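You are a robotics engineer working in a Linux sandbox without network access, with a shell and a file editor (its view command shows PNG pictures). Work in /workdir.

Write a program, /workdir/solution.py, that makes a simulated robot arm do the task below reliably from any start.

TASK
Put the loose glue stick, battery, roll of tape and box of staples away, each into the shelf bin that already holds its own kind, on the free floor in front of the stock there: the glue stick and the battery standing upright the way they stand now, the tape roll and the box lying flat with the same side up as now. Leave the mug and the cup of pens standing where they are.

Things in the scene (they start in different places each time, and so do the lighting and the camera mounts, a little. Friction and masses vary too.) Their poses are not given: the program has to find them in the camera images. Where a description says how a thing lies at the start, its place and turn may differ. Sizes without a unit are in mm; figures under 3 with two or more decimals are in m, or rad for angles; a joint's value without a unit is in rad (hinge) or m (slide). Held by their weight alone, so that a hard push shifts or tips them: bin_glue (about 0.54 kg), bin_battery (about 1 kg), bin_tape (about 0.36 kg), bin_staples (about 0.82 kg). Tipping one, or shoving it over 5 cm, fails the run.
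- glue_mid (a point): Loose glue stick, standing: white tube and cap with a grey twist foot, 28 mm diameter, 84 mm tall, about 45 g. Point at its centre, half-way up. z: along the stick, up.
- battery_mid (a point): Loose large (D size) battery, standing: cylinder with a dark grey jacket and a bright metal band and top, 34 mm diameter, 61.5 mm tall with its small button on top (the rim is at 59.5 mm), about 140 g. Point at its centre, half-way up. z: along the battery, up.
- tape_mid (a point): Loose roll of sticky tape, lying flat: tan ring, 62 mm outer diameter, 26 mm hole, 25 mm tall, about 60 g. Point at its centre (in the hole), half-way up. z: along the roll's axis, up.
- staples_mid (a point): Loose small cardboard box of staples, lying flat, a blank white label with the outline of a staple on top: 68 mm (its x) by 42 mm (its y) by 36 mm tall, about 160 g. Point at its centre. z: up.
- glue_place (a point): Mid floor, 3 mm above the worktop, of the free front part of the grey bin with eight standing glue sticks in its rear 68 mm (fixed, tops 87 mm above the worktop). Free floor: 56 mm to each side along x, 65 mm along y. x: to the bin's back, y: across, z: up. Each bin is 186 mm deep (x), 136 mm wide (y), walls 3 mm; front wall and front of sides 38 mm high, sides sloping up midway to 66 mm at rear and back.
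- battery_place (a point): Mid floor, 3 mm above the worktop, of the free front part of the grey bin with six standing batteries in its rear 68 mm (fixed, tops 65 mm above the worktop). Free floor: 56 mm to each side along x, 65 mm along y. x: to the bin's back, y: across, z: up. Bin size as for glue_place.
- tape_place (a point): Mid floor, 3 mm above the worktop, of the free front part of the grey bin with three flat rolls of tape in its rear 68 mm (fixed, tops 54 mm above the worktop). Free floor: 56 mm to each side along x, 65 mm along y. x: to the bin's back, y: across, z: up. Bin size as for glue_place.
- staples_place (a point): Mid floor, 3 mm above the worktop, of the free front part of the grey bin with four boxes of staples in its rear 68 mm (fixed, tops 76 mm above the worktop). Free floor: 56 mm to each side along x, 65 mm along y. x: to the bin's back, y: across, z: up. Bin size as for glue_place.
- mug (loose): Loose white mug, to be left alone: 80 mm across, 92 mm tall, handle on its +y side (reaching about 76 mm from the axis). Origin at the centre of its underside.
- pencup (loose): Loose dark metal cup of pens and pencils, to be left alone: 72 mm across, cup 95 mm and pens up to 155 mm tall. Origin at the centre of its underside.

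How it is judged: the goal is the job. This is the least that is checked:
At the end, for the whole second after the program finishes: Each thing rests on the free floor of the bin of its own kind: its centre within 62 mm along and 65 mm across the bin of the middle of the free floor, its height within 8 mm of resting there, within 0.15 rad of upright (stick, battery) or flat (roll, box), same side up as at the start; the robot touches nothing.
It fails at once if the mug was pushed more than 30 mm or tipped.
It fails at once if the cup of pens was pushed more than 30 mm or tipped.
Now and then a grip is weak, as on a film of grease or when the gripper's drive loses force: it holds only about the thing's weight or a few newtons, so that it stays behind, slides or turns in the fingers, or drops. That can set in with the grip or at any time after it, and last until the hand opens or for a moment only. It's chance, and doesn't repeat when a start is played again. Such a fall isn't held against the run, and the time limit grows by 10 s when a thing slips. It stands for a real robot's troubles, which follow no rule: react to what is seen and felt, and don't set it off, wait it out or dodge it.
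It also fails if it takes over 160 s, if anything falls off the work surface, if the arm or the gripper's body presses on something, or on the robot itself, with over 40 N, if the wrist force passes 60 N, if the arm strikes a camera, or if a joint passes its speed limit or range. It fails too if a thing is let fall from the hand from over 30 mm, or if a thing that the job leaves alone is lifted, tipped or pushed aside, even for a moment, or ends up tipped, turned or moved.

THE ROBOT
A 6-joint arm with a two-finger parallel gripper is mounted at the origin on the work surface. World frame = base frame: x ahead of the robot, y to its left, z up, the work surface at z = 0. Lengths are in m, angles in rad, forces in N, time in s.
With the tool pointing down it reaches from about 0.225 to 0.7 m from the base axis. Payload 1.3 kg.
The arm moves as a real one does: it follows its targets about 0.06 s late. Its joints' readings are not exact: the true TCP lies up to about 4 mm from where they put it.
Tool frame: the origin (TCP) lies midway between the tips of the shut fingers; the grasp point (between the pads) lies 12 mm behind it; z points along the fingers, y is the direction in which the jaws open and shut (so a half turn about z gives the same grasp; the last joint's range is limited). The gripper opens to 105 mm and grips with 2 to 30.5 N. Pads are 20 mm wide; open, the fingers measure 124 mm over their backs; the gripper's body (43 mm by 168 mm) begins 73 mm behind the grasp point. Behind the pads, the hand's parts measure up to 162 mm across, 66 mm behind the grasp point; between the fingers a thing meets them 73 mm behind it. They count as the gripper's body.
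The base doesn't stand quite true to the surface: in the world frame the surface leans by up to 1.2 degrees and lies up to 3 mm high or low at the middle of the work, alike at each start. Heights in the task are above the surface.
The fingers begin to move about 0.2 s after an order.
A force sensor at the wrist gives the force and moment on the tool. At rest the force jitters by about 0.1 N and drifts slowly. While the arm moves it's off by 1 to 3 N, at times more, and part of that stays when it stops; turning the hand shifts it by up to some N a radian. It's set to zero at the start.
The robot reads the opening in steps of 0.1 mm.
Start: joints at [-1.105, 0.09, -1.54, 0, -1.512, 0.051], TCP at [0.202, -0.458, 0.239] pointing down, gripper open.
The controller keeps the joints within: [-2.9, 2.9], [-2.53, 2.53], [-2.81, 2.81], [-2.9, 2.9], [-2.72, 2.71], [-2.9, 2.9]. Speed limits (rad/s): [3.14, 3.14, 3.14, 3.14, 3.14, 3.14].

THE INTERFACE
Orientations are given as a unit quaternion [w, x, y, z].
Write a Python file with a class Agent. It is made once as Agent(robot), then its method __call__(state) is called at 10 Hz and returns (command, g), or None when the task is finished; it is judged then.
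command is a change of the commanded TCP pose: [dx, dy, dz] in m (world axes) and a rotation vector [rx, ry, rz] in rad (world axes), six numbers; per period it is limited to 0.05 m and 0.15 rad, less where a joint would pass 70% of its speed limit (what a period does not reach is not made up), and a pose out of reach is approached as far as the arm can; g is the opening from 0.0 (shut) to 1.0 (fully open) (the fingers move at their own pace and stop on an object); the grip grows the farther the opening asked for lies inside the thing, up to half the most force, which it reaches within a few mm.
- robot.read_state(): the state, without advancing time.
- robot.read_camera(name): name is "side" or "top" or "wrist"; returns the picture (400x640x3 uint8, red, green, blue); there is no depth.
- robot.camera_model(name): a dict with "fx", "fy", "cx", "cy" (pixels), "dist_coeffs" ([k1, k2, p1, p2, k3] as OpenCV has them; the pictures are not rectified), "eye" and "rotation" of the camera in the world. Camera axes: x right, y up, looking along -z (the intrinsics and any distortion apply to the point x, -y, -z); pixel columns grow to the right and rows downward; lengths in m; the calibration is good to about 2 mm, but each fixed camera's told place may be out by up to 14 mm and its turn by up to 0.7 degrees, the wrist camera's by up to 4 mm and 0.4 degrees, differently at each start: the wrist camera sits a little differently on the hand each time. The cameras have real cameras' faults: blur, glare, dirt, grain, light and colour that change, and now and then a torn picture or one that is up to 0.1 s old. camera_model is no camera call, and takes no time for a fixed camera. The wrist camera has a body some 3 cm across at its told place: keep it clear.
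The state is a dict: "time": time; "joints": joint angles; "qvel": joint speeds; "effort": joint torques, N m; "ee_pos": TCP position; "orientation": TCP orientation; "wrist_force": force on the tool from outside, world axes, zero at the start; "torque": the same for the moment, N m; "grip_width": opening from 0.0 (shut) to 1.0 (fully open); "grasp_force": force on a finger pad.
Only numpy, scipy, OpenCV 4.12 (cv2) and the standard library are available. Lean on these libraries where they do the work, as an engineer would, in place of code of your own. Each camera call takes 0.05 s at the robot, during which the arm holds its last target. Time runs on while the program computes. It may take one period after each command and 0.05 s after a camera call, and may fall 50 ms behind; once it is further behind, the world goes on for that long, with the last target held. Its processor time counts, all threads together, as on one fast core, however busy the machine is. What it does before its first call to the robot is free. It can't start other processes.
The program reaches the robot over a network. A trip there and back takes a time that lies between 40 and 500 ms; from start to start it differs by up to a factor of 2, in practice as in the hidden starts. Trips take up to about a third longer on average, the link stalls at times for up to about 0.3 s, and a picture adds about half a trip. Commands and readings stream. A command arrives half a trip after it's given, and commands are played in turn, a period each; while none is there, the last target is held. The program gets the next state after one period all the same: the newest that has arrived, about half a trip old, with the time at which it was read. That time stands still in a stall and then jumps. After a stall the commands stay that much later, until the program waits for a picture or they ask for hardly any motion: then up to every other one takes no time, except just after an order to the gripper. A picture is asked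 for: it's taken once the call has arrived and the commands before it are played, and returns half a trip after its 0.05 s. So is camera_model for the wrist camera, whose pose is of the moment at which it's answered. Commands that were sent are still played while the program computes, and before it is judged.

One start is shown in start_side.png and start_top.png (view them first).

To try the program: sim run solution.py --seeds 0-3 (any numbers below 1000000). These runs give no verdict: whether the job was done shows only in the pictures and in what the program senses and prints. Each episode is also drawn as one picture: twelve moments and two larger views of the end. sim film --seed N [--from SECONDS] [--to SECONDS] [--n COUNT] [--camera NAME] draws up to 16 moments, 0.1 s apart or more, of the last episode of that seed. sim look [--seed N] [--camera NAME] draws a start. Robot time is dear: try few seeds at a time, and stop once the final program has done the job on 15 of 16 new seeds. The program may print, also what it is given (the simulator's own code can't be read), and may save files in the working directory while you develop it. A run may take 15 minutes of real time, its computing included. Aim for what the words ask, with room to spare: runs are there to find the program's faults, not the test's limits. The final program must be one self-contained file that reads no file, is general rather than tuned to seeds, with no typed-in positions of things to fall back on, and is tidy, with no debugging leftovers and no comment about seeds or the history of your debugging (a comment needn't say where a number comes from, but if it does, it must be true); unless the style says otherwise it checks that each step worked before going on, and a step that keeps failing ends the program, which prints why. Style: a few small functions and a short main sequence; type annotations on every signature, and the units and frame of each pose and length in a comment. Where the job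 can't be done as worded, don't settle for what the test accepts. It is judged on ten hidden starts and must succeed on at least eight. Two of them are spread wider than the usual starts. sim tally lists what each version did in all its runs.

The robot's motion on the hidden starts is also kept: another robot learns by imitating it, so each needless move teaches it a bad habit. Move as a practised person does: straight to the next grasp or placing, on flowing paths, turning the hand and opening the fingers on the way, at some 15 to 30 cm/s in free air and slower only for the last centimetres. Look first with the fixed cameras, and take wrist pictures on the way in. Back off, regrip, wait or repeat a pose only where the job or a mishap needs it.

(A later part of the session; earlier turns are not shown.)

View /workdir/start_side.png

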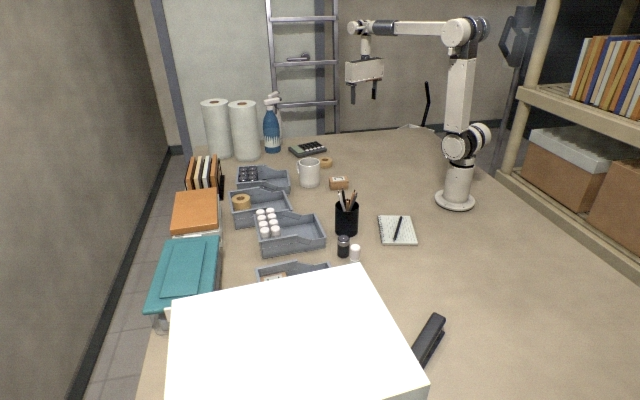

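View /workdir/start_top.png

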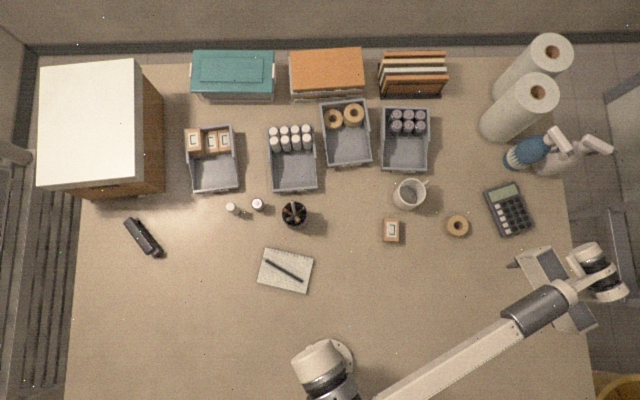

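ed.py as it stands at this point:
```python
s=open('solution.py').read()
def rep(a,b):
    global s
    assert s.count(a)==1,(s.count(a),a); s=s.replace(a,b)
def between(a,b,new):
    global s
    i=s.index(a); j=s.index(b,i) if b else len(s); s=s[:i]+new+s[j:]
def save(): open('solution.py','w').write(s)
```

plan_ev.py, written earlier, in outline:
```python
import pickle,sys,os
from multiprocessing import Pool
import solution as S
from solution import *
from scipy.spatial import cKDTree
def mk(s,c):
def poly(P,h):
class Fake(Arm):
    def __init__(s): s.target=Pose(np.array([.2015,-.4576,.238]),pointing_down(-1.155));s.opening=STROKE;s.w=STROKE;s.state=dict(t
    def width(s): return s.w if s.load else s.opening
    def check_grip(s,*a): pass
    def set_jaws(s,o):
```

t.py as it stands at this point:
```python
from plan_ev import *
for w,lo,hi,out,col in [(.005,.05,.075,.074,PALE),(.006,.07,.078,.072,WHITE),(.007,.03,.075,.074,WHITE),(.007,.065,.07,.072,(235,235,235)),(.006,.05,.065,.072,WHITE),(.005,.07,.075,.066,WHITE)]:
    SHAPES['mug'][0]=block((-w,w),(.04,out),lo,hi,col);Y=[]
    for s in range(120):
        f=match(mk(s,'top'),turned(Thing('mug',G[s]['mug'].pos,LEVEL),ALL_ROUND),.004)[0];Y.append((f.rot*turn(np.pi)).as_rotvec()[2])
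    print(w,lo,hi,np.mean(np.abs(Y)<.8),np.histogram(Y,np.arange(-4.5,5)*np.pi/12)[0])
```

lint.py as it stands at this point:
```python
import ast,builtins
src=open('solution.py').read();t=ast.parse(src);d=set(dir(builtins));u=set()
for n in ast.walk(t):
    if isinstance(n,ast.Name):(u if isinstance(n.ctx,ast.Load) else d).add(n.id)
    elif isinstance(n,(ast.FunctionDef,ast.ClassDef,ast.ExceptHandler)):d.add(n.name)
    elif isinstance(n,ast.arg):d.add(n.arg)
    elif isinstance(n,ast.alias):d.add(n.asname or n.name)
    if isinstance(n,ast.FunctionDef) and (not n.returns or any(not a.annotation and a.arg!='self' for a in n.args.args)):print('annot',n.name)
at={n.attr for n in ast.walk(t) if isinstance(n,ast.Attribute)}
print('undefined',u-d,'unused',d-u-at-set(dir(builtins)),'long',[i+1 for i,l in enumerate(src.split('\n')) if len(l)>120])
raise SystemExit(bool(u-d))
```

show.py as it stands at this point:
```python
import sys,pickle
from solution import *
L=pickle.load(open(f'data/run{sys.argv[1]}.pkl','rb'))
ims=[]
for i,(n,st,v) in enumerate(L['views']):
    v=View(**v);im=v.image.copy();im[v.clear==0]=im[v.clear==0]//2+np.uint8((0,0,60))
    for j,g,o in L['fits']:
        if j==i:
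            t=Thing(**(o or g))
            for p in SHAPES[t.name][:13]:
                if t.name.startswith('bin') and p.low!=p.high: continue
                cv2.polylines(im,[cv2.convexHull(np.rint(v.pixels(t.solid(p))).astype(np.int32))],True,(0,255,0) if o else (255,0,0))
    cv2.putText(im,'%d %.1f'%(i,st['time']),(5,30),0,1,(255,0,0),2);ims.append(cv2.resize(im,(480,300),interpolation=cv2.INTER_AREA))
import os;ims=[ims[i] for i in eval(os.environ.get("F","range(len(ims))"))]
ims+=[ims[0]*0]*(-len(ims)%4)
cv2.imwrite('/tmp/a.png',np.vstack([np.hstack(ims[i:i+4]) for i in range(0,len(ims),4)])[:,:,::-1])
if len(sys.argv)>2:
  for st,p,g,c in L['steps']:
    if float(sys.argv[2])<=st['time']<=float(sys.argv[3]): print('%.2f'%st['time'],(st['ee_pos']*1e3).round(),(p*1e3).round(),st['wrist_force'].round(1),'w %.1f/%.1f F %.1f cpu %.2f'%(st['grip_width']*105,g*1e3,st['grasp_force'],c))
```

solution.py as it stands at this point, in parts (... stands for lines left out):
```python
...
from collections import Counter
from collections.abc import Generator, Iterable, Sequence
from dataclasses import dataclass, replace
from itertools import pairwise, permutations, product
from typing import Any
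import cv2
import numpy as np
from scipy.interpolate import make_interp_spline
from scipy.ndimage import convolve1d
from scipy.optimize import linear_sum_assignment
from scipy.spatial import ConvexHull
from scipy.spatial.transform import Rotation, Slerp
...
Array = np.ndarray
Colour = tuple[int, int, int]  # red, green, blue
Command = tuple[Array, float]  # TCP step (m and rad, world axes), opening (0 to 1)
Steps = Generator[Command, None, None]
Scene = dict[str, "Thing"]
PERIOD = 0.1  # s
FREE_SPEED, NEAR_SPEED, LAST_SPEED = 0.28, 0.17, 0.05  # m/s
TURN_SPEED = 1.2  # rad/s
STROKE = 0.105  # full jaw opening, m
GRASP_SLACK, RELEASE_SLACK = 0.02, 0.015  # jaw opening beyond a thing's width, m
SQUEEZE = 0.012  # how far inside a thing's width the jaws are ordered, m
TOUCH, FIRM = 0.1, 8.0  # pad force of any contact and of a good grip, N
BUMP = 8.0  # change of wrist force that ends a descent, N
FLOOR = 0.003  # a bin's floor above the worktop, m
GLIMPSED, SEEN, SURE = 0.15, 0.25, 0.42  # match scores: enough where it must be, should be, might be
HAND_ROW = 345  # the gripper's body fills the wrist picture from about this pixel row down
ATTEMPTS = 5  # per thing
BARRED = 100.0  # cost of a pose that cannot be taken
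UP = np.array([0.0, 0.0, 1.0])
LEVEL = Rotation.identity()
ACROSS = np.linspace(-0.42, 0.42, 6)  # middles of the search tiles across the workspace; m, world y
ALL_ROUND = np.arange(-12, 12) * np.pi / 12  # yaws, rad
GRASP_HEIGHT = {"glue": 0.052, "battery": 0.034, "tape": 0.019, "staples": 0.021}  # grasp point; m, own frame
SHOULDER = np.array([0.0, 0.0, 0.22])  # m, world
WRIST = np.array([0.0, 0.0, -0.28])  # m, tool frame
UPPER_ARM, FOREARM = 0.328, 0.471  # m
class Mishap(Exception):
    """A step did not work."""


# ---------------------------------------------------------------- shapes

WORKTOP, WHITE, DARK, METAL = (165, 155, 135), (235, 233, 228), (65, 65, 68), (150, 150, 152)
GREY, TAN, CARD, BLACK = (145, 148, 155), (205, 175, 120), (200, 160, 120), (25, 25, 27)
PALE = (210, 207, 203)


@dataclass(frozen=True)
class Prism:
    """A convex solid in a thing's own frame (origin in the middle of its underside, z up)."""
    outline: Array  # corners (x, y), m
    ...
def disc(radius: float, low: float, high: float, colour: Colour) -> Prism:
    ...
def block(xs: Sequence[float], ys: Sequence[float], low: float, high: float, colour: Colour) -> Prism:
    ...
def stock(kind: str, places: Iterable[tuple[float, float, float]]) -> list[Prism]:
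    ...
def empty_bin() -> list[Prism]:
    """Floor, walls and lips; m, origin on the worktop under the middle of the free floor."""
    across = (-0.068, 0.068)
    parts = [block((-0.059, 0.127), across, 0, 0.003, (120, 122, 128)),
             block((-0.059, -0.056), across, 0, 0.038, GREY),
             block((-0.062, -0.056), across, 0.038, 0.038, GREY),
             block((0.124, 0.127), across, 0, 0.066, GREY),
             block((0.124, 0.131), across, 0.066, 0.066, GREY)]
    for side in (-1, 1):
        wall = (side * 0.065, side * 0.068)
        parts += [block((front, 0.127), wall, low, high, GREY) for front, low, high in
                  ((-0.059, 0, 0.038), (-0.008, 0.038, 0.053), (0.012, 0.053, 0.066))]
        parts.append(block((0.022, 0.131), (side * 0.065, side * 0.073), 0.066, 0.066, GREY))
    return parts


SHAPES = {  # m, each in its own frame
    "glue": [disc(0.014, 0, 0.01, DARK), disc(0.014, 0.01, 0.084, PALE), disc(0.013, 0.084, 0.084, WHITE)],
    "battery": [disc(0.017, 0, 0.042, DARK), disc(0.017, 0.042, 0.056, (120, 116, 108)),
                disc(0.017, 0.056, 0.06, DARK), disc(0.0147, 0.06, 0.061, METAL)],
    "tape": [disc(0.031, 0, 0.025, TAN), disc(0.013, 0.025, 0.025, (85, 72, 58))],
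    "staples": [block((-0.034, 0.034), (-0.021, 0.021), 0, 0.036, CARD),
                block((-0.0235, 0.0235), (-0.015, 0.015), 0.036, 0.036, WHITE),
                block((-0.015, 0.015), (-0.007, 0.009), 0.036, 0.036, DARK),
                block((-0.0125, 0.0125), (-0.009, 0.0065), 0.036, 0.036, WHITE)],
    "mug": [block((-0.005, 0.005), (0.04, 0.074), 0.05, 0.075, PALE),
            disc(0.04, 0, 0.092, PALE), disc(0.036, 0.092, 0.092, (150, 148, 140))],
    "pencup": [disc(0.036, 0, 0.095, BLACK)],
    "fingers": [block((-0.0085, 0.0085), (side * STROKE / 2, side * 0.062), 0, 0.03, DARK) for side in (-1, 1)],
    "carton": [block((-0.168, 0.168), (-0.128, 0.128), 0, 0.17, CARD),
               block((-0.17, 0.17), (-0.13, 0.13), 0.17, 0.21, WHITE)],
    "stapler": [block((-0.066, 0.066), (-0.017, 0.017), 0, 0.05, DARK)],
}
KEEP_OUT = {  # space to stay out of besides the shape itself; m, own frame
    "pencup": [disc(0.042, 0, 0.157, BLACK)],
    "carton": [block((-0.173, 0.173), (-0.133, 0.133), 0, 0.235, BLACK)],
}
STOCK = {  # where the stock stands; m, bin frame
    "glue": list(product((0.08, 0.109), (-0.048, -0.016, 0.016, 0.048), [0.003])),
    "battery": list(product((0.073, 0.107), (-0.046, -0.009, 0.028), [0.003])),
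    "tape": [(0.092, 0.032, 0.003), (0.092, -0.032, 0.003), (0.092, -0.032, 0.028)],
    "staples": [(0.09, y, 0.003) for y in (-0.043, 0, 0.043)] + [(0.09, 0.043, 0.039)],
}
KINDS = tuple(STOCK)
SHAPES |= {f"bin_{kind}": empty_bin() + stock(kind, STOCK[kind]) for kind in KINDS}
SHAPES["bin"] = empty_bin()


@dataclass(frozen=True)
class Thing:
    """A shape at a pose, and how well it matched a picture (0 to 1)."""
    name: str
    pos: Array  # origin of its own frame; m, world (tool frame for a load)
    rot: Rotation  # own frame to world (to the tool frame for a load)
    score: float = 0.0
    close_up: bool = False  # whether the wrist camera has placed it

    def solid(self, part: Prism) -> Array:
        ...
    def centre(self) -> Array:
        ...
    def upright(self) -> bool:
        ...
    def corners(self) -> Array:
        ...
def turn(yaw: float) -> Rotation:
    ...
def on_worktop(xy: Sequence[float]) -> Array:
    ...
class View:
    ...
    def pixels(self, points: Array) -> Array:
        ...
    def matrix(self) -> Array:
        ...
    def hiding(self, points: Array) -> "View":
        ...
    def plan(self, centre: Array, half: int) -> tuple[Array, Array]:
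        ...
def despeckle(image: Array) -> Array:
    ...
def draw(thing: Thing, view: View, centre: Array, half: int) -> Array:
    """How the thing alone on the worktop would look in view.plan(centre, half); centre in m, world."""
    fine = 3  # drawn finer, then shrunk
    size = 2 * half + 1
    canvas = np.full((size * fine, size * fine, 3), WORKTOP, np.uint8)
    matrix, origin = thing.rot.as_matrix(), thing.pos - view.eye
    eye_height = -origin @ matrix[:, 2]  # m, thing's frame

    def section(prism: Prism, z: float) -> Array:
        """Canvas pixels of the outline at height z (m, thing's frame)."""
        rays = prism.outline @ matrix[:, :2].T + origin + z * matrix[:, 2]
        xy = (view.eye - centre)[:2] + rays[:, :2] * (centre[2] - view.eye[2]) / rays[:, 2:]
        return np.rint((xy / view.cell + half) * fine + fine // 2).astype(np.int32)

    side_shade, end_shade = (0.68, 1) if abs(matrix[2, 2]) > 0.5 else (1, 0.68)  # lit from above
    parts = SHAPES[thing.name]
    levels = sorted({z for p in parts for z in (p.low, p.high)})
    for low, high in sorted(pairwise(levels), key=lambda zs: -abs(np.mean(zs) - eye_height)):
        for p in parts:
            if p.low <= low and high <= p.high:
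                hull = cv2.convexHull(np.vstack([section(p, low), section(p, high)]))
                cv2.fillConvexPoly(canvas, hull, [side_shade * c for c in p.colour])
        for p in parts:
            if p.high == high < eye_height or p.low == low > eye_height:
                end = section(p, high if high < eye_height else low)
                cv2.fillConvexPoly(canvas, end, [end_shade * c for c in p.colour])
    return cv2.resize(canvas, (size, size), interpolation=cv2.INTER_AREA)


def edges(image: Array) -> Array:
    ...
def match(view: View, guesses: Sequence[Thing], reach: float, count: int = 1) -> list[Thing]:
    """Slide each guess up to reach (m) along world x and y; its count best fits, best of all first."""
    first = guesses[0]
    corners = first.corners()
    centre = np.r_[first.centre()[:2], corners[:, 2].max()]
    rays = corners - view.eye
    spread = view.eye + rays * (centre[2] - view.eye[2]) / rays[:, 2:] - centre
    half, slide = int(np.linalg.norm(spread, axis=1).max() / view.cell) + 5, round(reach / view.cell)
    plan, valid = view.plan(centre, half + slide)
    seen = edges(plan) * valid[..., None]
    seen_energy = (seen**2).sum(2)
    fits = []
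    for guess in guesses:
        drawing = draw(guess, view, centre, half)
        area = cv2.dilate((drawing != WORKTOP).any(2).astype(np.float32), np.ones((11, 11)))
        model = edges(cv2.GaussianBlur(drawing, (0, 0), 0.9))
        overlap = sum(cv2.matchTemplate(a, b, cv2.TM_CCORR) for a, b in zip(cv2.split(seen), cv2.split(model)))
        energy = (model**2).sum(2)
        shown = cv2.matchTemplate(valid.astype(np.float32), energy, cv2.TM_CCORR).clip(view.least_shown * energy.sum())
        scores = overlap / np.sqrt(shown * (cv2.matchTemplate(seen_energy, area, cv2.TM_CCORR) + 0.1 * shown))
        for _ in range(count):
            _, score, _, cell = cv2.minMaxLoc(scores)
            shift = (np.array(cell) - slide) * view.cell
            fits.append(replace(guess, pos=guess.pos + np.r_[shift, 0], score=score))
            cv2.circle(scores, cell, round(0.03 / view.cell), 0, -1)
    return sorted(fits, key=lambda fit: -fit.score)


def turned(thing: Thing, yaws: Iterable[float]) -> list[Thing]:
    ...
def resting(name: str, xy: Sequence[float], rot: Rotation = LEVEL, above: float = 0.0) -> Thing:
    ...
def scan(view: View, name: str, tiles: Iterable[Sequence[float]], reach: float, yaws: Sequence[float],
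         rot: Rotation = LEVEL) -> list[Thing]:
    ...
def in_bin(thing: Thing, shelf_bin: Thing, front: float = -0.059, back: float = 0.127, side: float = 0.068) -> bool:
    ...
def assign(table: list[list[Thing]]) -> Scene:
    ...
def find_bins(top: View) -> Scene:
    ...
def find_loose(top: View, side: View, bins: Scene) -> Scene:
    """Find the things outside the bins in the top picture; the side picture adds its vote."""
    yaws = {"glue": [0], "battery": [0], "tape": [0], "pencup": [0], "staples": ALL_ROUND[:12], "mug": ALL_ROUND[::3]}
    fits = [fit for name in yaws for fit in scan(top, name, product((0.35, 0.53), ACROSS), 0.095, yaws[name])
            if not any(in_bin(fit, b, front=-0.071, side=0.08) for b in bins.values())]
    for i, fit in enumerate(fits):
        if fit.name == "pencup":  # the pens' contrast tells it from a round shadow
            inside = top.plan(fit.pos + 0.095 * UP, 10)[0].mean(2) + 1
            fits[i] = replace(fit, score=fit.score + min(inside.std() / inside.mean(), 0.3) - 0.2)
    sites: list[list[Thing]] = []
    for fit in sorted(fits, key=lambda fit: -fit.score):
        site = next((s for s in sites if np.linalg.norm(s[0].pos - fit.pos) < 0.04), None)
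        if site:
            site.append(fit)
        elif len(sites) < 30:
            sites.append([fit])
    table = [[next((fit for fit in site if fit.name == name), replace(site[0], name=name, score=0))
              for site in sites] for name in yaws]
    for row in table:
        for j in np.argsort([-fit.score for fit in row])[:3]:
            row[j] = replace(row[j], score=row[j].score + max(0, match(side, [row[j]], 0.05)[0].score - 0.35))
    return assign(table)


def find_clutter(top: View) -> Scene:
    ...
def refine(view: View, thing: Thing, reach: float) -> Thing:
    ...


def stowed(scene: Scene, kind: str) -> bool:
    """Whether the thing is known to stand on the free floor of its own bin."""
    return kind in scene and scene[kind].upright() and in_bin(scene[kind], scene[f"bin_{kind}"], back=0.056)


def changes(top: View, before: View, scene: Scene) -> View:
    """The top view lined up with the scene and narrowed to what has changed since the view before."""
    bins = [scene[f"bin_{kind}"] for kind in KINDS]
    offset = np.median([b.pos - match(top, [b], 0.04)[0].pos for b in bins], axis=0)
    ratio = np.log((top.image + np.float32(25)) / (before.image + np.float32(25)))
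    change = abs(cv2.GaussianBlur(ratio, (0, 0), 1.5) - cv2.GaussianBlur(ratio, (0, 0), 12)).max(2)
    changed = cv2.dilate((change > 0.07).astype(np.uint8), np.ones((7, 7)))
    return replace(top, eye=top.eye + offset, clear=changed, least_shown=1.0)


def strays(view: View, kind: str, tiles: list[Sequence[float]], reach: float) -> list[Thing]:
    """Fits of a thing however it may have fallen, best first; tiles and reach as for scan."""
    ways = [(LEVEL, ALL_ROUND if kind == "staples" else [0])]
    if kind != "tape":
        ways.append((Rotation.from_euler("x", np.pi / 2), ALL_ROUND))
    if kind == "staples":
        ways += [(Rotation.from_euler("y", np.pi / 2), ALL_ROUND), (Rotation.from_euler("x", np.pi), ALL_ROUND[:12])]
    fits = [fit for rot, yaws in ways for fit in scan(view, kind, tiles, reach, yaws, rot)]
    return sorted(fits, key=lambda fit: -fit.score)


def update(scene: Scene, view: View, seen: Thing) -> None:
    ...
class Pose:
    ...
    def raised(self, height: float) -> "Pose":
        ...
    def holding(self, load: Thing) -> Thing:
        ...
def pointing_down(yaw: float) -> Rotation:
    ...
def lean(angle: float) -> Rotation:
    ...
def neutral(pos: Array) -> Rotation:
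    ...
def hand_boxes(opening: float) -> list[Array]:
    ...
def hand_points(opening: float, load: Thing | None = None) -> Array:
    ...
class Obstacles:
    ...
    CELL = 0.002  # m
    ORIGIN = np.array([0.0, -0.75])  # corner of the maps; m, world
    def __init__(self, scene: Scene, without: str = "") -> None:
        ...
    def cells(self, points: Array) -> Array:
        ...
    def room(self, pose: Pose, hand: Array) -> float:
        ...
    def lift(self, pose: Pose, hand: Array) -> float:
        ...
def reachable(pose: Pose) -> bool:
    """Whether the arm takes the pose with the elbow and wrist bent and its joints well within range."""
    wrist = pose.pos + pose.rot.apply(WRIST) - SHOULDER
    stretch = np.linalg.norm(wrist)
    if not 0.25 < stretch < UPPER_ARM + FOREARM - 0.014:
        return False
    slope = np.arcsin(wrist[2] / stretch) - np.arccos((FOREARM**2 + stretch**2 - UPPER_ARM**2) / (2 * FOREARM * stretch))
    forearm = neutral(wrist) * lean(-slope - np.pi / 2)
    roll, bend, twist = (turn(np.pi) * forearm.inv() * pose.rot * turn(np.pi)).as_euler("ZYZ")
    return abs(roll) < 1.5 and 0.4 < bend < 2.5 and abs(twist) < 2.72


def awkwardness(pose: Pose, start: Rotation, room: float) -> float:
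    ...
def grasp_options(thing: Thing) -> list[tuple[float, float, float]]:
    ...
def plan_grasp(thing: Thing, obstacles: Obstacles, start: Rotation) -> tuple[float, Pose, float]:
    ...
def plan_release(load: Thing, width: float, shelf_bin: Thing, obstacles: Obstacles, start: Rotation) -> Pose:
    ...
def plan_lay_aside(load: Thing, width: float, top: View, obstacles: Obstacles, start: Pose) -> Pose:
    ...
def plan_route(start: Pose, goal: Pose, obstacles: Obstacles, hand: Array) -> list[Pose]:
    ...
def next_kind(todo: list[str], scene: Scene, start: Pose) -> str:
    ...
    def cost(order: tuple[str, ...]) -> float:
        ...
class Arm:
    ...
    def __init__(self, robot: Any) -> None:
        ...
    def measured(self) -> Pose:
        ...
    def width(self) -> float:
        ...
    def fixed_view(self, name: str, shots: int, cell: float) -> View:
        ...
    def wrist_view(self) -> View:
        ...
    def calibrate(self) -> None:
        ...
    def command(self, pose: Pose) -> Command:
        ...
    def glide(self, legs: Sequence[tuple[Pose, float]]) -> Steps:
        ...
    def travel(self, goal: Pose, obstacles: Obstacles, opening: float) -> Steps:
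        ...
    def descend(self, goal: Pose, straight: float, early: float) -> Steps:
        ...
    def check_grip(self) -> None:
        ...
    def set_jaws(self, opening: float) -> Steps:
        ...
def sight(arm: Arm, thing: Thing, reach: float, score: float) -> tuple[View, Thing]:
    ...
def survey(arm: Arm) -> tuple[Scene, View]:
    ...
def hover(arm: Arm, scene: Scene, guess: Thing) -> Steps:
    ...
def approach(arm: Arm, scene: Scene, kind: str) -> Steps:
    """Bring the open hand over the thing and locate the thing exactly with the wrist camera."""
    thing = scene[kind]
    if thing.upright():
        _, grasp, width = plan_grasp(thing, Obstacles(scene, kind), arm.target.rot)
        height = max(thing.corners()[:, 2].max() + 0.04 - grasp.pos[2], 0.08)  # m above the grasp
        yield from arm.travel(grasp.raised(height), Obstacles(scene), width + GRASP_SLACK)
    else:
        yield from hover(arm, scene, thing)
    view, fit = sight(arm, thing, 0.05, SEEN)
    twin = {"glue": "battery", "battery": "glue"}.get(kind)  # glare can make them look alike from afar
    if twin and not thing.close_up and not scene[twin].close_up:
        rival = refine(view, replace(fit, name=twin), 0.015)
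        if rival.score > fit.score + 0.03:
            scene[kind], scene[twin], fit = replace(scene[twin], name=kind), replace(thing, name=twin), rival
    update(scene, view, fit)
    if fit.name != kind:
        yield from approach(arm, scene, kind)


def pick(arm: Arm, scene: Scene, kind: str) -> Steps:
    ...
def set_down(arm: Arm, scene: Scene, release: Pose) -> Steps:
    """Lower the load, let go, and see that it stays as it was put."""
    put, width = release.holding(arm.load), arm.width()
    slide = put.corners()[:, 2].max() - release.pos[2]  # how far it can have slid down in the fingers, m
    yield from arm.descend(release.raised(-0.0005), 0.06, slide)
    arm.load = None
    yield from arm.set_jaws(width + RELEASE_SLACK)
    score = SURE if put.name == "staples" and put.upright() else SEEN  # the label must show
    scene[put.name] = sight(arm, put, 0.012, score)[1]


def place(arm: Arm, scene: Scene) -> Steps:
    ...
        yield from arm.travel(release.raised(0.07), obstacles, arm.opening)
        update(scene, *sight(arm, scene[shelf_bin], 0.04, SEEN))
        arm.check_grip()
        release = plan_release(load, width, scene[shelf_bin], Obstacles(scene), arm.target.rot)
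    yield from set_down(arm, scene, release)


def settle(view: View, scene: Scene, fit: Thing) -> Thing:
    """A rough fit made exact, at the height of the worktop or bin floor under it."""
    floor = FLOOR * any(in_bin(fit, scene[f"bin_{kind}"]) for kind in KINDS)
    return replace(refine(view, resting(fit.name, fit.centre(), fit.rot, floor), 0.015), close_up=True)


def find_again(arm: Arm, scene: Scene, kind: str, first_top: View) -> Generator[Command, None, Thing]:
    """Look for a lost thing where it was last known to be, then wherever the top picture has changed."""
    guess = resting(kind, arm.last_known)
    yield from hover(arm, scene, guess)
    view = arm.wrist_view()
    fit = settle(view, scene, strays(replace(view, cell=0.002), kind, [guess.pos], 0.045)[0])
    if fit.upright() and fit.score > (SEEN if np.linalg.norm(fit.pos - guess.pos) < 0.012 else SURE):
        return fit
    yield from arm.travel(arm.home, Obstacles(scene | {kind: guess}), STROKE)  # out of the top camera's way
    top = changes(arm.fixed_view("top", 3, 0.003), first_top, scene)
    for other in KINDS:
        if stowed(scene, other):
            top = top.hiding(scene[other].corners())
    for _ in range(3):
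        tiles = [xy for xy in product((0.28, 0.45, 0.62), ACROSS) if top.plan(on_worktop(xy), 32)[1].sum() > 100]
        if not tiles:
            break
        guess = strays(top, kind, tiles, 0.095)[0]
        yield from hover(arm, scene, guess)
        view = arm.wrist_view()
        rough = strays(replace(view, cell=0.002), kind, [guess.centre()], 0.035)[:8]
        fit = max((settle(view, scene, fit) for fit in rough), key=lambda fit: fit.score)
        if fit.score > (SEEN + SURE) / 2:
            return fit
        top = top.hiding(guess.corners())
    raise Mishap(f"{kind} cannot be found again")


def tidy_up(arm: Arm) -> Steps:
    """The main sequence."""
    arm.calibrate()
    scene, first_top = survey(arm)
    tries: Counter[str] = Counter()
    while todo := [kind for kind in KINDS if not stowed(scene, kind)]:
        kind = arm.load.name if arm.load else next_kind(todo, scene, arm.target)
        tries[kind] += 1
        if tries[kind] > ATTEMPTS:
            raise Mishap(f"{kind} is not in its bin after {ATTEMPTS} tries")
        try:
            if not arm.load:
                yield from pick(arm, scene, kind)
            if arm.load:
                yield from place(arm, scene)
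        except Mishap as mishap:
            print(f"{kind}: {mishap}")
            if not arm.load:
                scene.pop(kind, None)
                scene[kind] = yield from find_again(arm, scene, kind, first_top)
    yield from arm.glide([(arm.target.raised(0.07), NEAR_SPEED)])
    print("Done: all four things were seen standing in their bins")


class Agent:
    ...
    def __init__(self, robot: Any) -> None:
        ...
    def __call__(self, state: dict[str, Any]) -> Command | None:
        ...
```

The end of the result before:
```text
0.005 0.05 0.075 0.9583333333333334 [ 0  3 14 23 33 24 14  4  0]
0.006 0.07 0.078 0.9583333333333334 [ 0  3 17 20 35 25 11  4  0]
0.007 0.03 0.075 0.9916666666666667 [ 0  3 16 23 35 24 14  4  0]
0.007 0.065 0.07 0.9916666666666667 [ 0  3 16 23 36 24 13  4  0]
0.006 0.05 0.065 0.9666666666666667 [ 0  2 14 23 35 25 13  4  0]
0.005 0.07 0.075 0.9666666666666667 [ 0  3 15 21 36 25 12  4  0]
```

```bash
cd /workdir; python3 - <<'E'
from ed import *
rep("block((-0.005, 0.005), (0.04, 0.074), 0.05, 0.075, PALE)","block((-0.007, 0.007), (0.04, 0.075), 0.03, 0.075, WHITE)")
rep('"staples": ALL_ROUND[:12], "mug": ALL_ROUND[::3]}','"mug": [0], "staples": ALL_ROUND[:12]}')
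rep("    return assign(table)\n","    found = assign(table)\n    return found | {\"mug\": match(top, turned(found[\"mug\"], ALL_ROUND), 0.006)[0]}  # with its handle's direction\n")
between("    slope = np.arcsin","    roll, bend",'''    dip = np.arccos((FOREARM**2 + stretch**2 - UPPER_ARM**2) / (2 * FOREARM * stretch)) - np.arcsin(wrist[2] / stretch)
    forearm = neutral(wrist) * lean(dip - np.pi / 2)
''')
rep("GLIMPSED, SEEN, SURE = 0.15, 0.25, 0.42  # match scores: enough where it must be, should be, might be","GLIMPSED, SEEN, PLAIN, SURE = 0.15, 0.25, 0.34, 0.42  # match scores; the less a place is known, the more is asked")
rep("(SEEN + SURE) / 2","PLAIN")
rep("sight(arm, thing, 0.05, SEEN)","sight(arm, thing, 0.05, SEEN if thing.close_up else PLAIN)")
rep("def tidy_up(",'''def sweep_for(arm: Arm, scene: Scene, kind: str) -> Generator[Command, None, Thing]:
    """Search the worktop with the wrist camera for a standing thing that the fixed cameras misplaced."""
    best = resting(kind, arm.target.pos)
    for y in np.linspace(-0.36, 0.36, 5) * np.copysign(1, -arm.target.pos[1]):  # m, world
        yield from arm.travel(Pose(np.array([0.41, y, 0.19]), pointing_down(0)), Obstacles(scene), STROKE)
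        tiles = product((0.34, 0.44, 0.54), (y - 0.1, y, y + 0.1))  # m, world
        yaws = ALL_ROUND if kind == "staples" else [0]
        for fit in scan(replace(arm.wrist_view(), cell=0.0015, least_shown=0.8), kind, tiles, 0.052, yaws):
            taken = any(in_bin(fit, other) if name.startswith("bin") else np.linalg.norm(fit.pos - other.pos) < 0.04
                        for name, other in scene.items())
            if fit.score > best.score and not taken:
                best = fit
        if best.score > SURE:
            return replace(best, close_up=True)
    raise Mishap(f"{kind} is nowhere to be seen")


def tidy_up(''')
between("            if not arm.load:\n                scene.pop","    yield from arm.glide([(arm.target.raised(0.07)",'''            lost = scene.pop(kind, None)
            if lost and not lost.close_up:
                scene[kind] = yield from sweep_for(arm, scene, kind)
            elif not arm.load:
                scene[kind] = yield from find_again(arm, scene, kind, first_top)
''')
save()
E
cat > t.py <<'E'
from plan_ev import *
def f(s):
    t=mk(s,'top');sc=find_bins(t);sc|=find_loose(t,mk(s,'side'),sc)
    return [(s,k) for k in sc if np.linalg.norm(sc[k].pos-G[s][k].pos)>.012 or sc[k].score<.25]+[(s,'handle')]*int((sc['mug'].rot*turn(np.pi)).magnitude()>.9)
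print(sum(Pool(4).map(f,range(120)),[]))
E
OPENBLAS_NUM_THREADS=1 python3 t.py && python3 lint.py && cat solution.py logtail.py > devrun.py && sim run devrun.py --seeds 239,212,207 && (cat solution.py logtail.py inject.py; echo "_DROP=dict(glue=16,battery=1)") > devrun.py && sim run devrun.py --seeds 48
```

```text
[(64, 'handle')]
undefined set() unused {'Agent', '__call__', '__init__', '_'} long []
seed 239: ran (34.9 s, 4.26 s of it while the program computed)
  peaks (forces smoothed over 0.04 s; joint_speed as a share of its limit): {'wrist_N': 3.2, 'joint_speed': 0.42}
  printed:
      6.0 tape score 0.66 shift [-4.  5.  0.] turn 0.00 view 3
      10.0 bin_tape score 0.54 shift [-4.  6.  0.] turn 0.00 view 4
      12.1 tape score 0.56 shift [-1. -1.  0.] turn 0.00 view 5
      14.0 staples score 0.79 shift [ 0. -3.  0.] turn 0.00 view 6
      19.1 bin_staples score 0.69 shift [-2.  2. -0.] turn 0.00 view 7
      22.0 staples score 0.71 shift [0. 1. 0.] turn 0.00 view 8
    glue: the wrist camera does not see glue where it should be
    Stopped: glue is nowhere to be seen
    log 81105
seed 212: ran (44.25 s, 5.04 s of it while the program computed)
  peaks (forces smoothed over 0.04 s; joint_speed as a share of its limit): {'wrist_N': 7.54, 'joint_speed': 0.48}
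  printed:
      8.0 glue score 0.54 shift [-3.  3.  0.] turn 0.00 view 3
      12.2 bin_glue score 0.56 shift [2. 0. 0.] turn 0.00 view 4
      14.1 glue score 0.29 shift [1. 2. 0.] turn 0.00 view 5
      16.9 tape score 0.59 shift [ 1.  0. -0.] turn 0.00 view 6
      21.1 bin_tape score 0.57 shift [ 0. -4. -0.] turn 0.03 view 7
      23.2 tape score 0.59 shift [0. 0. 0.] turn 0.00 view 8
      25.1 battery score 0.61 shift [1. 3. 0.] turn 0.00 view 9
      30.6 bin_battery score 0.56 shift [0. 0. 0.] turn 0.00 view 10
      32.3 battery score 0.44 shift [0. 2. 0.] turn 0.00 view 11
      35.4 staples score 0.79 shift [ 1. -1.  0.] turn 0.00 view 12
      40.0 bin_staples score 0.66 shift [ 0. -2.  0.] turn 0.00 view 13
      41.9 staples score 0.70 shift [ 1.  0. -0.] turn 0.02 view 14
    Done: all four things were seen standing in their bins
    log 60130
seed 207: ran (42.92 s, 4.52 s of it while the program computed)
  peaks (forces smoothed over 0.04 s; joint_speed as a share of its limit): {'wrist_N': 3.6, 'joint_speed': 0.5}
  printed:
      5.9 tape score 0.67 shift [11.  0.  0.] turn 0.00 view 3
      10.1 bin_tape score 0.57 shift [-2. -2.  0.] turn 0.03 view 4
      12.2 tape score 0.59 shift [0. 0. 0.] turn 0.00 view 5
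      14.8 glue score 0.56 shift [4. 2. 0.] turn 0.00 view 6
      18.4 bin_glue score 0.59 shift [ 0. -4.  0.] turn 0.00 view 7
      20.4 glue score 0.39 shift [0. 0. 0.] turn 0.00 view 8
      23.5 battery score 0.69 shift [ 3.  0. -0.] turn 0.00 view 9
      27.4 bin_battery score 0.57 shift [ 0.  0. -0.] turn 0.03 view 10
      30.1 battery score 0.45 shift [-2.  2.  0.] turn 0.00 view 11
      32.7 staples score 0.81 shift [1. 1. 0.] turn 0.00 view 12
      38.4 bin_staples score 0.64 shift [-2.  0.  0.] turn 0.03 view 13
      40.5 staples score 0.71 shift [1. 1. 0.] turn 0.00 view 14
    Done: all four things were seen standing in their bins
    log 02122
seed 207 drawn, picture: /workdir/pics/film_22_207.png
seed 212 drawn, picture: /workdir/pics/film_22_212.png
seed 239 drawn, picture: /workdir/pics/film_22_239.png
3 run
seed 48: ran (59.43 s, 8.54 s of it while the program computed)
  peaks (forces smoothed over 0.04 s; joint_speed as a share of its limit): {'wrist_N': 2.48, 'joint_speed': 0.45}
  printed:
      6.3 battery score 0.61 shift [-6.  7.  0.] turn 0.00 view 3
    battery: it slipped out of the fingers
      found [ 0.467 -0.214  0.034] [0. 0. 1.] 0.67 view 4 10.1667
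      11.3 battery score 0.64 shift [0. 0. 0.] turn 0.00 view 5
      14.8 bin_battery score 0.49 shift [-2.  0.  0.] turn 0.00 view 6
      16.8 battery score 0.37 shift [-1.  0.  0.] turn 0.00 view 7
      19.2 tape score 0.70 shift [0. 0. 0.] turn 0.00 view 8
      23.6 bin_tape score 0.53 shift [2. 6. 0.] turn 0.03 view 9
      25.6 tape score 0.60 shift [0. 1. 0.] turn 0.00 view 10
      28.6 staples score 0.74 shift [-3.  1. -0.] turn 0.13 view 11
      32.0 bin_staples score 0.58 shift [-2.  2. -0.] turn 0.00 view 12
      33.9 staples score 0.66 shift [ 1.  1. -0.] turn 0.02 view 13
      35.8 glue score 0.55 shift [ 0. -2.  0.] turn 0.00 view 14
    glue: it slipped out of the fingers
      found [ 0.576 -0.091  0.019] [0.09 1.   0.  ] 0.37 view 19 57.3583
    Stopped: there is no room to grasp glue
    log 79599
seed 48 drawn, picture: /workdir/pics/film_23_48.png
1 run
```

```bash
cd /workdir; F=15,16,17,19 python3 show.py 79599; cp /tmp/a.png /tmp/b.png; F=1,8,9,11,12,13,14,15 python3 show.py 81105 19 22.2; python3 -c "
import pickle,numpy as np,cv2
cv2.imwrite('/tmp/a.png',np.vstack([cv2.imread('/tmp/b.png'),cv2.imread('/tmp/a.png')]))
L=pickle.load(open('data/run60130.pkl','rb'))
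for st,p,g,c in L['steps']:
    if np.linalg.norm(st['wrist_force'])>4:print(st['time'],st['wrist_force'].round(),st['ee_pos'].round(3),p.round(3),st['grip_width']*105,st['grasp_force'])"
```

View /tmp/a.png

```text
19.23 [611. 367. 173.] [611. 368. 167.] [-0.4 -0.1 -1.7] w 41.9/30.0 F 15.2 cpu 0.00
19.42 [611. 368. 172.] [611. 368. 159.] [-0.2 -0.3 -1.6] w 41.9/30.0 F 15.2 cpu 0.00
19.52 [611. 368. 172.] [611. 368. 149.] [-0.3 -0.5 -1.2] w 41.9/30.0 F 15.2 cpu 0.00
19.62 [611. 368. 172.] [610. 369. 137.] [-0.5 -0.7 -1.5] w 41.9/30.0 F 15.2 cpu 0.00
19.71 [612. 369. 170.] [610. 369. 126.] [-0.2 -0.7 -0.9] w 41.9/30.0 F 15.2 cpu 0.00
19.82 [612. 369. 161.] [610. 369. 114.] [-0.6 -0.4 -1.2] w 41.9/30.0 F 15.2 cpu 0.00
19.93 [611. 369. 149.] [610. 369. 103.] [ 0.  -0.5 -1.6] w 41.9/30.0 F 15.2 cpu 0.00
20.01 [610. 369. 140.] [609. 370.  91.] [ 0.5 -0.9 -1.1] w 41.9/30.0 F 15.2 cpu 0.00
20.12 [610. 369. 127.] [609. 370.  79.] [-0.1  0.6 -1.1] w 41.9/30.0 F 15.2 cpu 0.00
20.22 [610. 369. 115.] [609. 370.  66.] [-0.3 -0.8 -1.8] w 41.9/30.0 F 15.2 cpu 0.00
20.32 [610. 369. 104.] [609. 370.  51.] [ 0.2 -0.4 -1.2] w 41.9/30.0 F 15.2 cpu 0.00
20.41 [609. 370.  93.] [609. 370.  37.] [-0.9 -0.8 -1.3] w 41.9/30.0 F 15.2 cpu 0.00
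20.50 [609. 370.  82.] [609. 370.  24.] [-0.7 -0.9 -0.8] w 41.9/30.0 F 15.2 cpu 0.00
20.62 [609. 370.  67.] [609. 370.  16.] [-1.  -0.2 -0.6] w 41.9/30.0 F 15.2 cpu 0.00
20.72 [609. 370.  52.] [609. 370.  12.] [-0.4 -0.4 -1. ] w 41.9/30.0 F 15.2 cpu 0.00
20.81 [609. 370.  38.] [609. 370.  11.] [-0.2  0.3 -1.6] w 41.9/30.0 F 15.2 cpu 0.00
20.90 [609. 370.  26.] [609. 370.  10.] [ 0.1 -0.7 -1.4] w 41.9/30.0 F 15.2 cpu 0.00
21.01 [609. 370.  17.] [609. 370.  10.] [ 0.4  0.9 -1.3] w 41.9/56.9 F 15.2 cpu 0.00
21.12 [609. 370.  12.] [609. 370.  10.] [-0.2 -0.4 -1.8] w 41.9/56.9 F 15.2 cpu 0.00
21.22 [609. 370.  11.] [609. 370.  10.] [-0.2 -0.2 -1.3] w 41.9/56.9 F 15.2 cpu 0.00
21.31 [609. 370.  11.] [609. 370.  10.] [-0.2 -0.3 -0.9] w 41.9/56.9 F 15.2 cpu 0.00
21.42 [609. 370.  11.] [609. 370.  10.] [-0.1 -0.2 -1.1] w 41.9/56.9 F 15.2 cpu 0.00
21.50 [609. 370.  11.] [609. 370.  10.] [-0.1 -0.2  0.3] w 44.5/56.9 F 0.0 cpu 0.00
21.60 [609. 370.  11.] [609. 370.  12.] [-0.2 -0.2  0.6] w 55.1/56.9 F 0.0 cpu 0.20
13.3167 [-4.  1.  9.] [0.597 0.312 0.046] [0.597 0.312 0.046] 27.62321530553969 15.250420868396759
13.4 [-2. -0.  7.] [0.598 0.312 0.046] [0.597 0.312 0.046] 27.62321530553969 15.259597152471542
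13.5167 [-2. -1.  7.] [0.598 0.313 0.046] [0.597 0.312 0.046] 27.62321530553969 15.26059314608574
13.6 [1. 1. 6.] [0.598 0.313 0.046] [0.597 0.312 0.046] 27.62321530553969 15.250690877437592
13.7 [1. 1. 5.] [0.598 0.313 0.046] [0.597 0.312 0.046] 27.62321530553969 15.25183618068695
```

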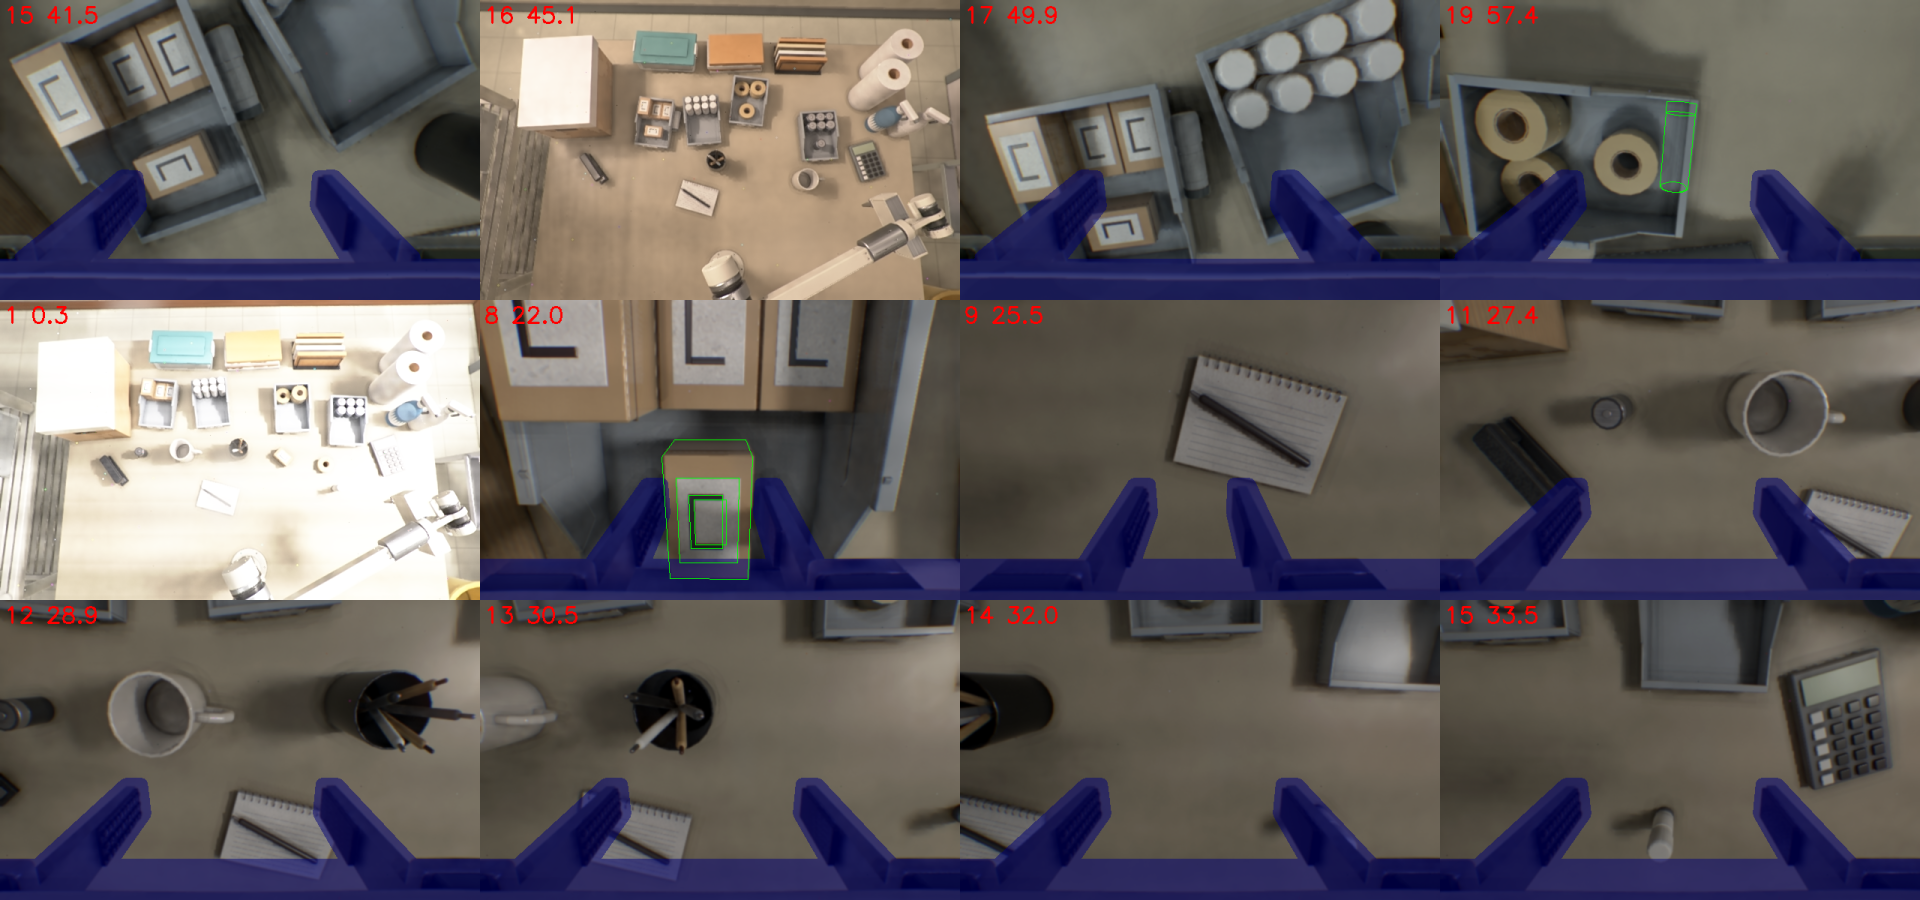

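```bash
cd /workdir; python3 - <<'E'
from ed import *
rep("[0.41, y, 0.19]","[0.36, y, 0.21]");rep("(0.34, 0.44, 0.54)","(0.3, 0.4, 0.5)")
between("    fit = settle(view, scene, strays(","    yield from arm.travel(arm.home",'''    fit = settle(view, scene, scan(replace(view, cell=0.002), kind, [guess.pos], 0.06, standing_yaws(kind))[0])
    if fit.score > (PLAIN if np.linalg.norm(fit.pos - guess.pos) < 0.012 and kind != "staples" else SURE):
        return fit
''')
rep('''        yaws = ALL_ROUND if kind == "staples" else [0]
        for fit in scan(replace(arm.wrist_view(), cell=0.0015, least_shown=0.8), kind, tiles, 0.052, yaws):
''','''        view = replace(arm.wrist_view(), cell=0.0015, least_shown=0.8)
        for fit in scan(view, kind, tiles, 0.052, standing_yaws(kind)):
''')
rep('''(LEVEL, ALL_ROUND if kind == "staples" else [0])''',"(LEVEL, standing_yaws(kind))")
rep("def strays(",'''def standing_yaws(kind: str) -> Sequence[float]:
    """The yaws (rad) at which an upright thing looks different."""
    return ALL_ROUND if kind == "staples" else [0]


def strays(''')
save()
E
(cat solution.py logtail.py; cat <<'E'
_s=sight
def sight(a,t,reach,score):
    return _s(a,t,reach,.99 if t.name=='glue' and reach<.02 else score)
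E
) > devrun.py; python3 lint.py && sim run devrun.py --seeds 239,5
```

```text
undefined set() unused {'Agent', '__call__', '__init__', '_'} long []
seed 239: ran (67.54 s, 7.23 s of it while the program computed)
  peaks (forces smoothed over 0.04 s; joint_speed as a share of its limit): {'wrist_N': 3.14, 'joint_speed': 0.42}
  printed:
      6.0 tape score 0.66 shift [-4.  5.  0.] turn 0.00 view 3
      10.0 bin_tape score 0.54 shift [-4.  6.  0.] turn 0.00 view 4
      12.1 tape score 0.55 shift [-1. -1.  0.] turn 0.00 view 5
      14.0 staples score 0.79 shift [ 0. -3.  0.] turn 0.00 view 6
      19.1 bin_staples score 0.69 shift [-2.  2. -0.] turn 0.00 view 7
      22.0 staples score 0.70 shift [0. 1. 0.] turn 0.00 view 8
    glue: the wrist camera does not see glue where it should be
      34.7 glue score 0.51 shift [0. 3. 0.] turn 0.00 view 16
      39.6 bin_glue score 0.57 shift [ 2. -4. -0.] turn 0.03 view 17
    glue: the wrist camera does not see glue where it should be
      found [0.704 0.359 0.043] [0. 0. 1.] 0.39 view 23 54.9
      58.0 battery score 0.63 shift [-2.  3. -0.] turn 0.00 view 24
      64.2 bin_battery score 0.44 shift [ 2.  2. -0.] turn 0.00 view 25
      66.1 battery score 0.47 shift [-2.  1.  0.] turn 0.00 view 26
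    Stopped: there is no room to grasp glue
    log 81105
seed 5: ran (41.26 s, 4.52 s of it while the program computed)
  peaks (forces smoothed over 0.04 s; joint_speed as a share of its limit): {'wrist_N': 4.46, 'joint_speed': 0.48}
  printed:
      6.9 tape score 0.73 shift [ 5. -6.  0.] turn 0.00 view 3
      10.7 bin_tape score 0.52 shift [2. 6. 0.] turn 0.00 view 4
      12.7 tape score 0.63 shift [0. 0. 0.] turn 0.00 view 5
      14.6 glue score 0.55 shift [ 0. -1.  0.] turn 0.00 view 6
      18.8 bin_glue score 0.48 shift [0. 2. 0.] turn 0.03 view 7
    glue: the wrist camera does not see glue where it should be
      found [0.563 0.008 0.046] [0. 0. 1.] 0.35 view 10 22.4833
      23.9 battery score 0.57 shift [-2.  4.  0.] turn 0.00 view 11
      27.7 bin_battery score 0.40 shift [ 0. -2.  0.] turn 0.03 view 12
      29.6 battery score 0.38 shift [-1.  0.  0.] turn 0.00 view 13
      32.5 staples score 0.69 shift [-2.  3. -0.] turn 0.05 view 14
      36.5 bin_staples score 0.53 shift [ 2.  2. -0.] turn 0.00 view 15
      38.8 staples score 0.62 shift [ 0.  0. -0.] turn 0.02 view 16
    Done: all four things were seen standing in their bins
    log 28145
seed 5 drawn, picture: /workdir/pics/film_25_5.png
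seed 239 drawn, picture: /workdir/pics/film_25_239.png
2 run
```

```bash
cd /workdir; F=18,20 python3 show.py 81105; cat > t.py <<'E'
import pickle,glob
import solution as S
from solution import *
P=[];H=[];N=[];O=[]
for f in sorted(glob.glob('data/run*.pkl')):
    L=pickle.load(open(f,'rb'))
    for j,g,o in L['fits']:
        n,st,v=L['views'][j];v=View(**v);v.clear[HAND_ROW:]=0;t=Thing(**g)
        if t.name=='glue' and .038<st['ee_pos'][2]<.06:
            P.append((v,t))
            if not o:H.append((View(**L['views'][j+1][2]),t))
        elif st['ee_pos'][2]<.04 and t.name!='glue':O.append((v,t))
L=pickle.load(open('data/drop1.pkl','rb'))
for i,xy in((4,(.56,-.065)),(10,(.58,-.27)),(14,(.61,.14)),(10,(.56,-.24)),(14,(.59,.12)),(7,(.438,-.049)),(7,(.46,-.045))):N.append((View(**L['views'][i][2]),resting('glue',xy)))
for bg in [(165,155,135),(120,122,128),(105,107,112),(90,92,97)]:
  for c in(.001,.0015):
    S.WORKTOP=bg;print(bg,c,*[[round(refine(replace(v,cell=c),t,.012).score,2) for v,t in X] for X in(P,H,N)],{k:round(min(refine(replace(v,cell=c),t,.012).score for v,t in O if t.name==k),2) for k in KINDS[1:]})
E
OPENBLAS_NUM_THREADS=1 python3 t.py
```

View /tmp/a.png

```text
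(165, 155, 135) 0.001 [0.39, 0.23, 0.29, 0.41, 0.34, 0.28] [0.34, 0.29] [0.24, 0.32, 0.26, 0.19, 0.08, 0.21, 0.19] {'battery': 0.37, 'tape': 0.44, 'staples': 0.62}
(165, 155, 135) 0.0015 [0.37, 0.22, 0.28, 0.42, 0.3, 0.24] [0.33, 0.26] [0.27, 0.33, 0.27, 0.22, 0.08, 0.22, 0.16] {'battery': 0.34, 'tape': 0.44, 'staples': 0.62}
(120, 122, 128) 0.001 [0.56, 0.28, 0.38, 0.6, 0.53, 0.42] [0.49, 0.5] [0.3, 0.35, 0.33, 0.26, 0.12, 0.24, 0.16] {'battery': 0.39, 'tape': 0.46, 'staples': 0.63}
(120, 122, 128) 0.0015 [0.53, 0.28, 0.4, 0.62, 0.5, 0.41] [0.47, 0.46] [0.34, 0.36, 0.34, 0.28, 0.09, 0.23, 0.13] {'battery': 0.39, 'tape': 0.45, 'staples': 0.62}
(105, 107, 112) 0.001 [0.55, 0.24, 0.36, 0.62, 0.55, 0.4] [0.47, 0.5] [0.3, 0.36, 0.35, 0.27, 0.13, 0.22, 0.14] {'battery': 0.37, 'tape': 0.48, 'staples': 0.63}
(105, 107, 112) 0.0015 [0.53, 0.24, 0.38, 0.64, 0.53, 0.39] [0.44, 0.46] [0.34, 0.37, 0.36, 0.28, 0.1, 0.21, 0.1] {'battery': 0.35, 'tape': 0.47, 'staples': 0.62}
(90, 92, 97) 0.001 [0.53, 0.21, 0.35, 0.61, 0.56, 0.38] [0.45, 0.48] [0.31, 0.36, 0.37, 0.27, 0.13, 0.21, 0.12] {'battery': 0.33, 'tape': 0.5, 'staples': 0.63}
(90, 92, 97) 0.0015 [0.52, 0.21, 0.36, 0.63, 0.54, 0.37] [0.41, 0.46] [0.35, 0.38, 0.38, 0.28, 0.1, 0.19, 0.08] {'battery': 0.3, 'tape': 0.48, 'staples': 0.62}
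```

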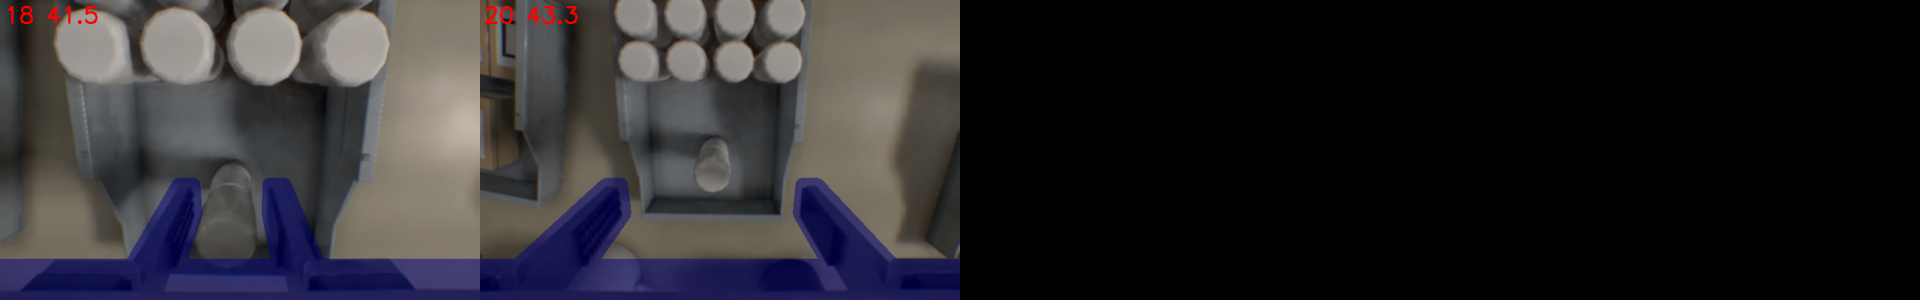

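```bash
cd /workdir; python3 - <<'E'
from ed import *
rep("PALE = (210, 207, 203)","PALE, BIN_FLOOR = (210, 207, 203), (120, 122, 128)")
rep("0, 0.003, (120, 122, 128))","0, FLOOR, BIN_FLOOR)")
rep("# whether the wrist camera has placed it\n","# whether the wrist camera has located it\n    ground: Colour = WORKTOP  # what it is seen against\n")
rep("3), WORKTOP, np.uint8)","3), thing.ground, np.uint8)");rep("drawing != WORKTOP","drawing != guess.ground")
rep("alone on the worktop would","alone on its ground would")
rep('''    score = SURE if put.name == "staples" and put.upright() else SEEN  # the label must show
    scene[put.name] = sight(arm, put, 0.012, score)[1]''','''    score = SURE if put.name == "staples" and put.upright() else PLAIN  # the label must show
    scene[put.name] = sight(arm, grounded(scene, put), 0.012, score)[1]''')
between("def settle","def find_again","")
rep("def changes(",'''def grounded(scene: Scene, thing: Thing) -> Thing:
    """The thing resting on what is under it: a bin's floor or the worktop."""
    if any(in_bin(thing, scene[f"bin_{kind}"]) for kind in KINDS):
        return replace(resting(thing.name, thing.centre(), thing.rot, FLOOR), ground=BIN_FLOOR)
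    return resting(thing.name, thing.centre(), thing.rot)


def changes(''')
rep("guess = resting(kind, arm.last_known)","guess = grounded(scene, resting(kind, arm.last_known))")
between("    fit = settle(view, scene, scan","    yield from arm.travel(arm.home",'''    fit = match(replace(view, cell=0.002), turned(guess, standing_yaws(kind)), 0.05)[0]
    fit = refine(view, grounded(scene, fit), 0.015)
    if fit.score > SURE:
        return replace(fit, close_up=True)
''')
rep('''max((settle(view, scene, fit) for fit in rough), key=lambda fit: fit.score)
        if fit.score > PLAIN:
            return fit''','''max((refine(view, grounded(scene, fit), 0.015) for fit in rough), key=lambda fit: fit.score)
        if fit.score > PLAIN:
            return replace(fit, close_up=True)''')
save()
E
python3 lint.py && sim run solution.py --seeds 1000-1003
```

```text
undefined set() unused {'__call__', 'Agent', '__init__', '_'} long []
seed 1000: ran (38.75 s, 4.24 s of it while the program computed)
  peaks (forces smoothed over 0.04 s; joint_speed as a share of its limit): {'wrist_N': 3.26, 'joint_speed': 0.47}
  printed:
    Done: all four things were seen standing in their bins
seed 1001: ran (46.63 s, 4.79 s of it while the program computed)
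  peaks (forces smoothed over 0.04 s; joint_speed as a share of its limit): {'wrist_N': 5.76, 'joint_speed': 0.41}
  printed:
    battery: it slipped out of the fingers
    Done: all four things were seen standing in their bins
seed 1002: ran (40.24 s, 4.19 s of it while the program computed)
  peaks (forces smoothed over 0.04 s; joint_speed as a share of its limit): {'wrist_N': 2.54, 'joint_speed': 0.49}
  printed:
    Done: all four things were seen standing in their bins
seed 1003: ran (43.66 s, 4.22 s of it while the program computed)
  peaks (forces smoothed over 0.04 s; joint_speed as a share of its limit): {'wrist_N': 2.6, 'joint_speed': 0.44}
  printed:
    Done: all four things were seen standing in their bins
seed 1000 drawn, picture: /workdir/pics/film_29_1000.png
seed 1001 drawn, picture: /workdir/pics/film_29_1001.png
seed 1002 drawn, picture: /workdir/pics/film_29_1002.png
seed 1003 drawn, picture: /workdir/pics/film_29_1003.png
4 run
```

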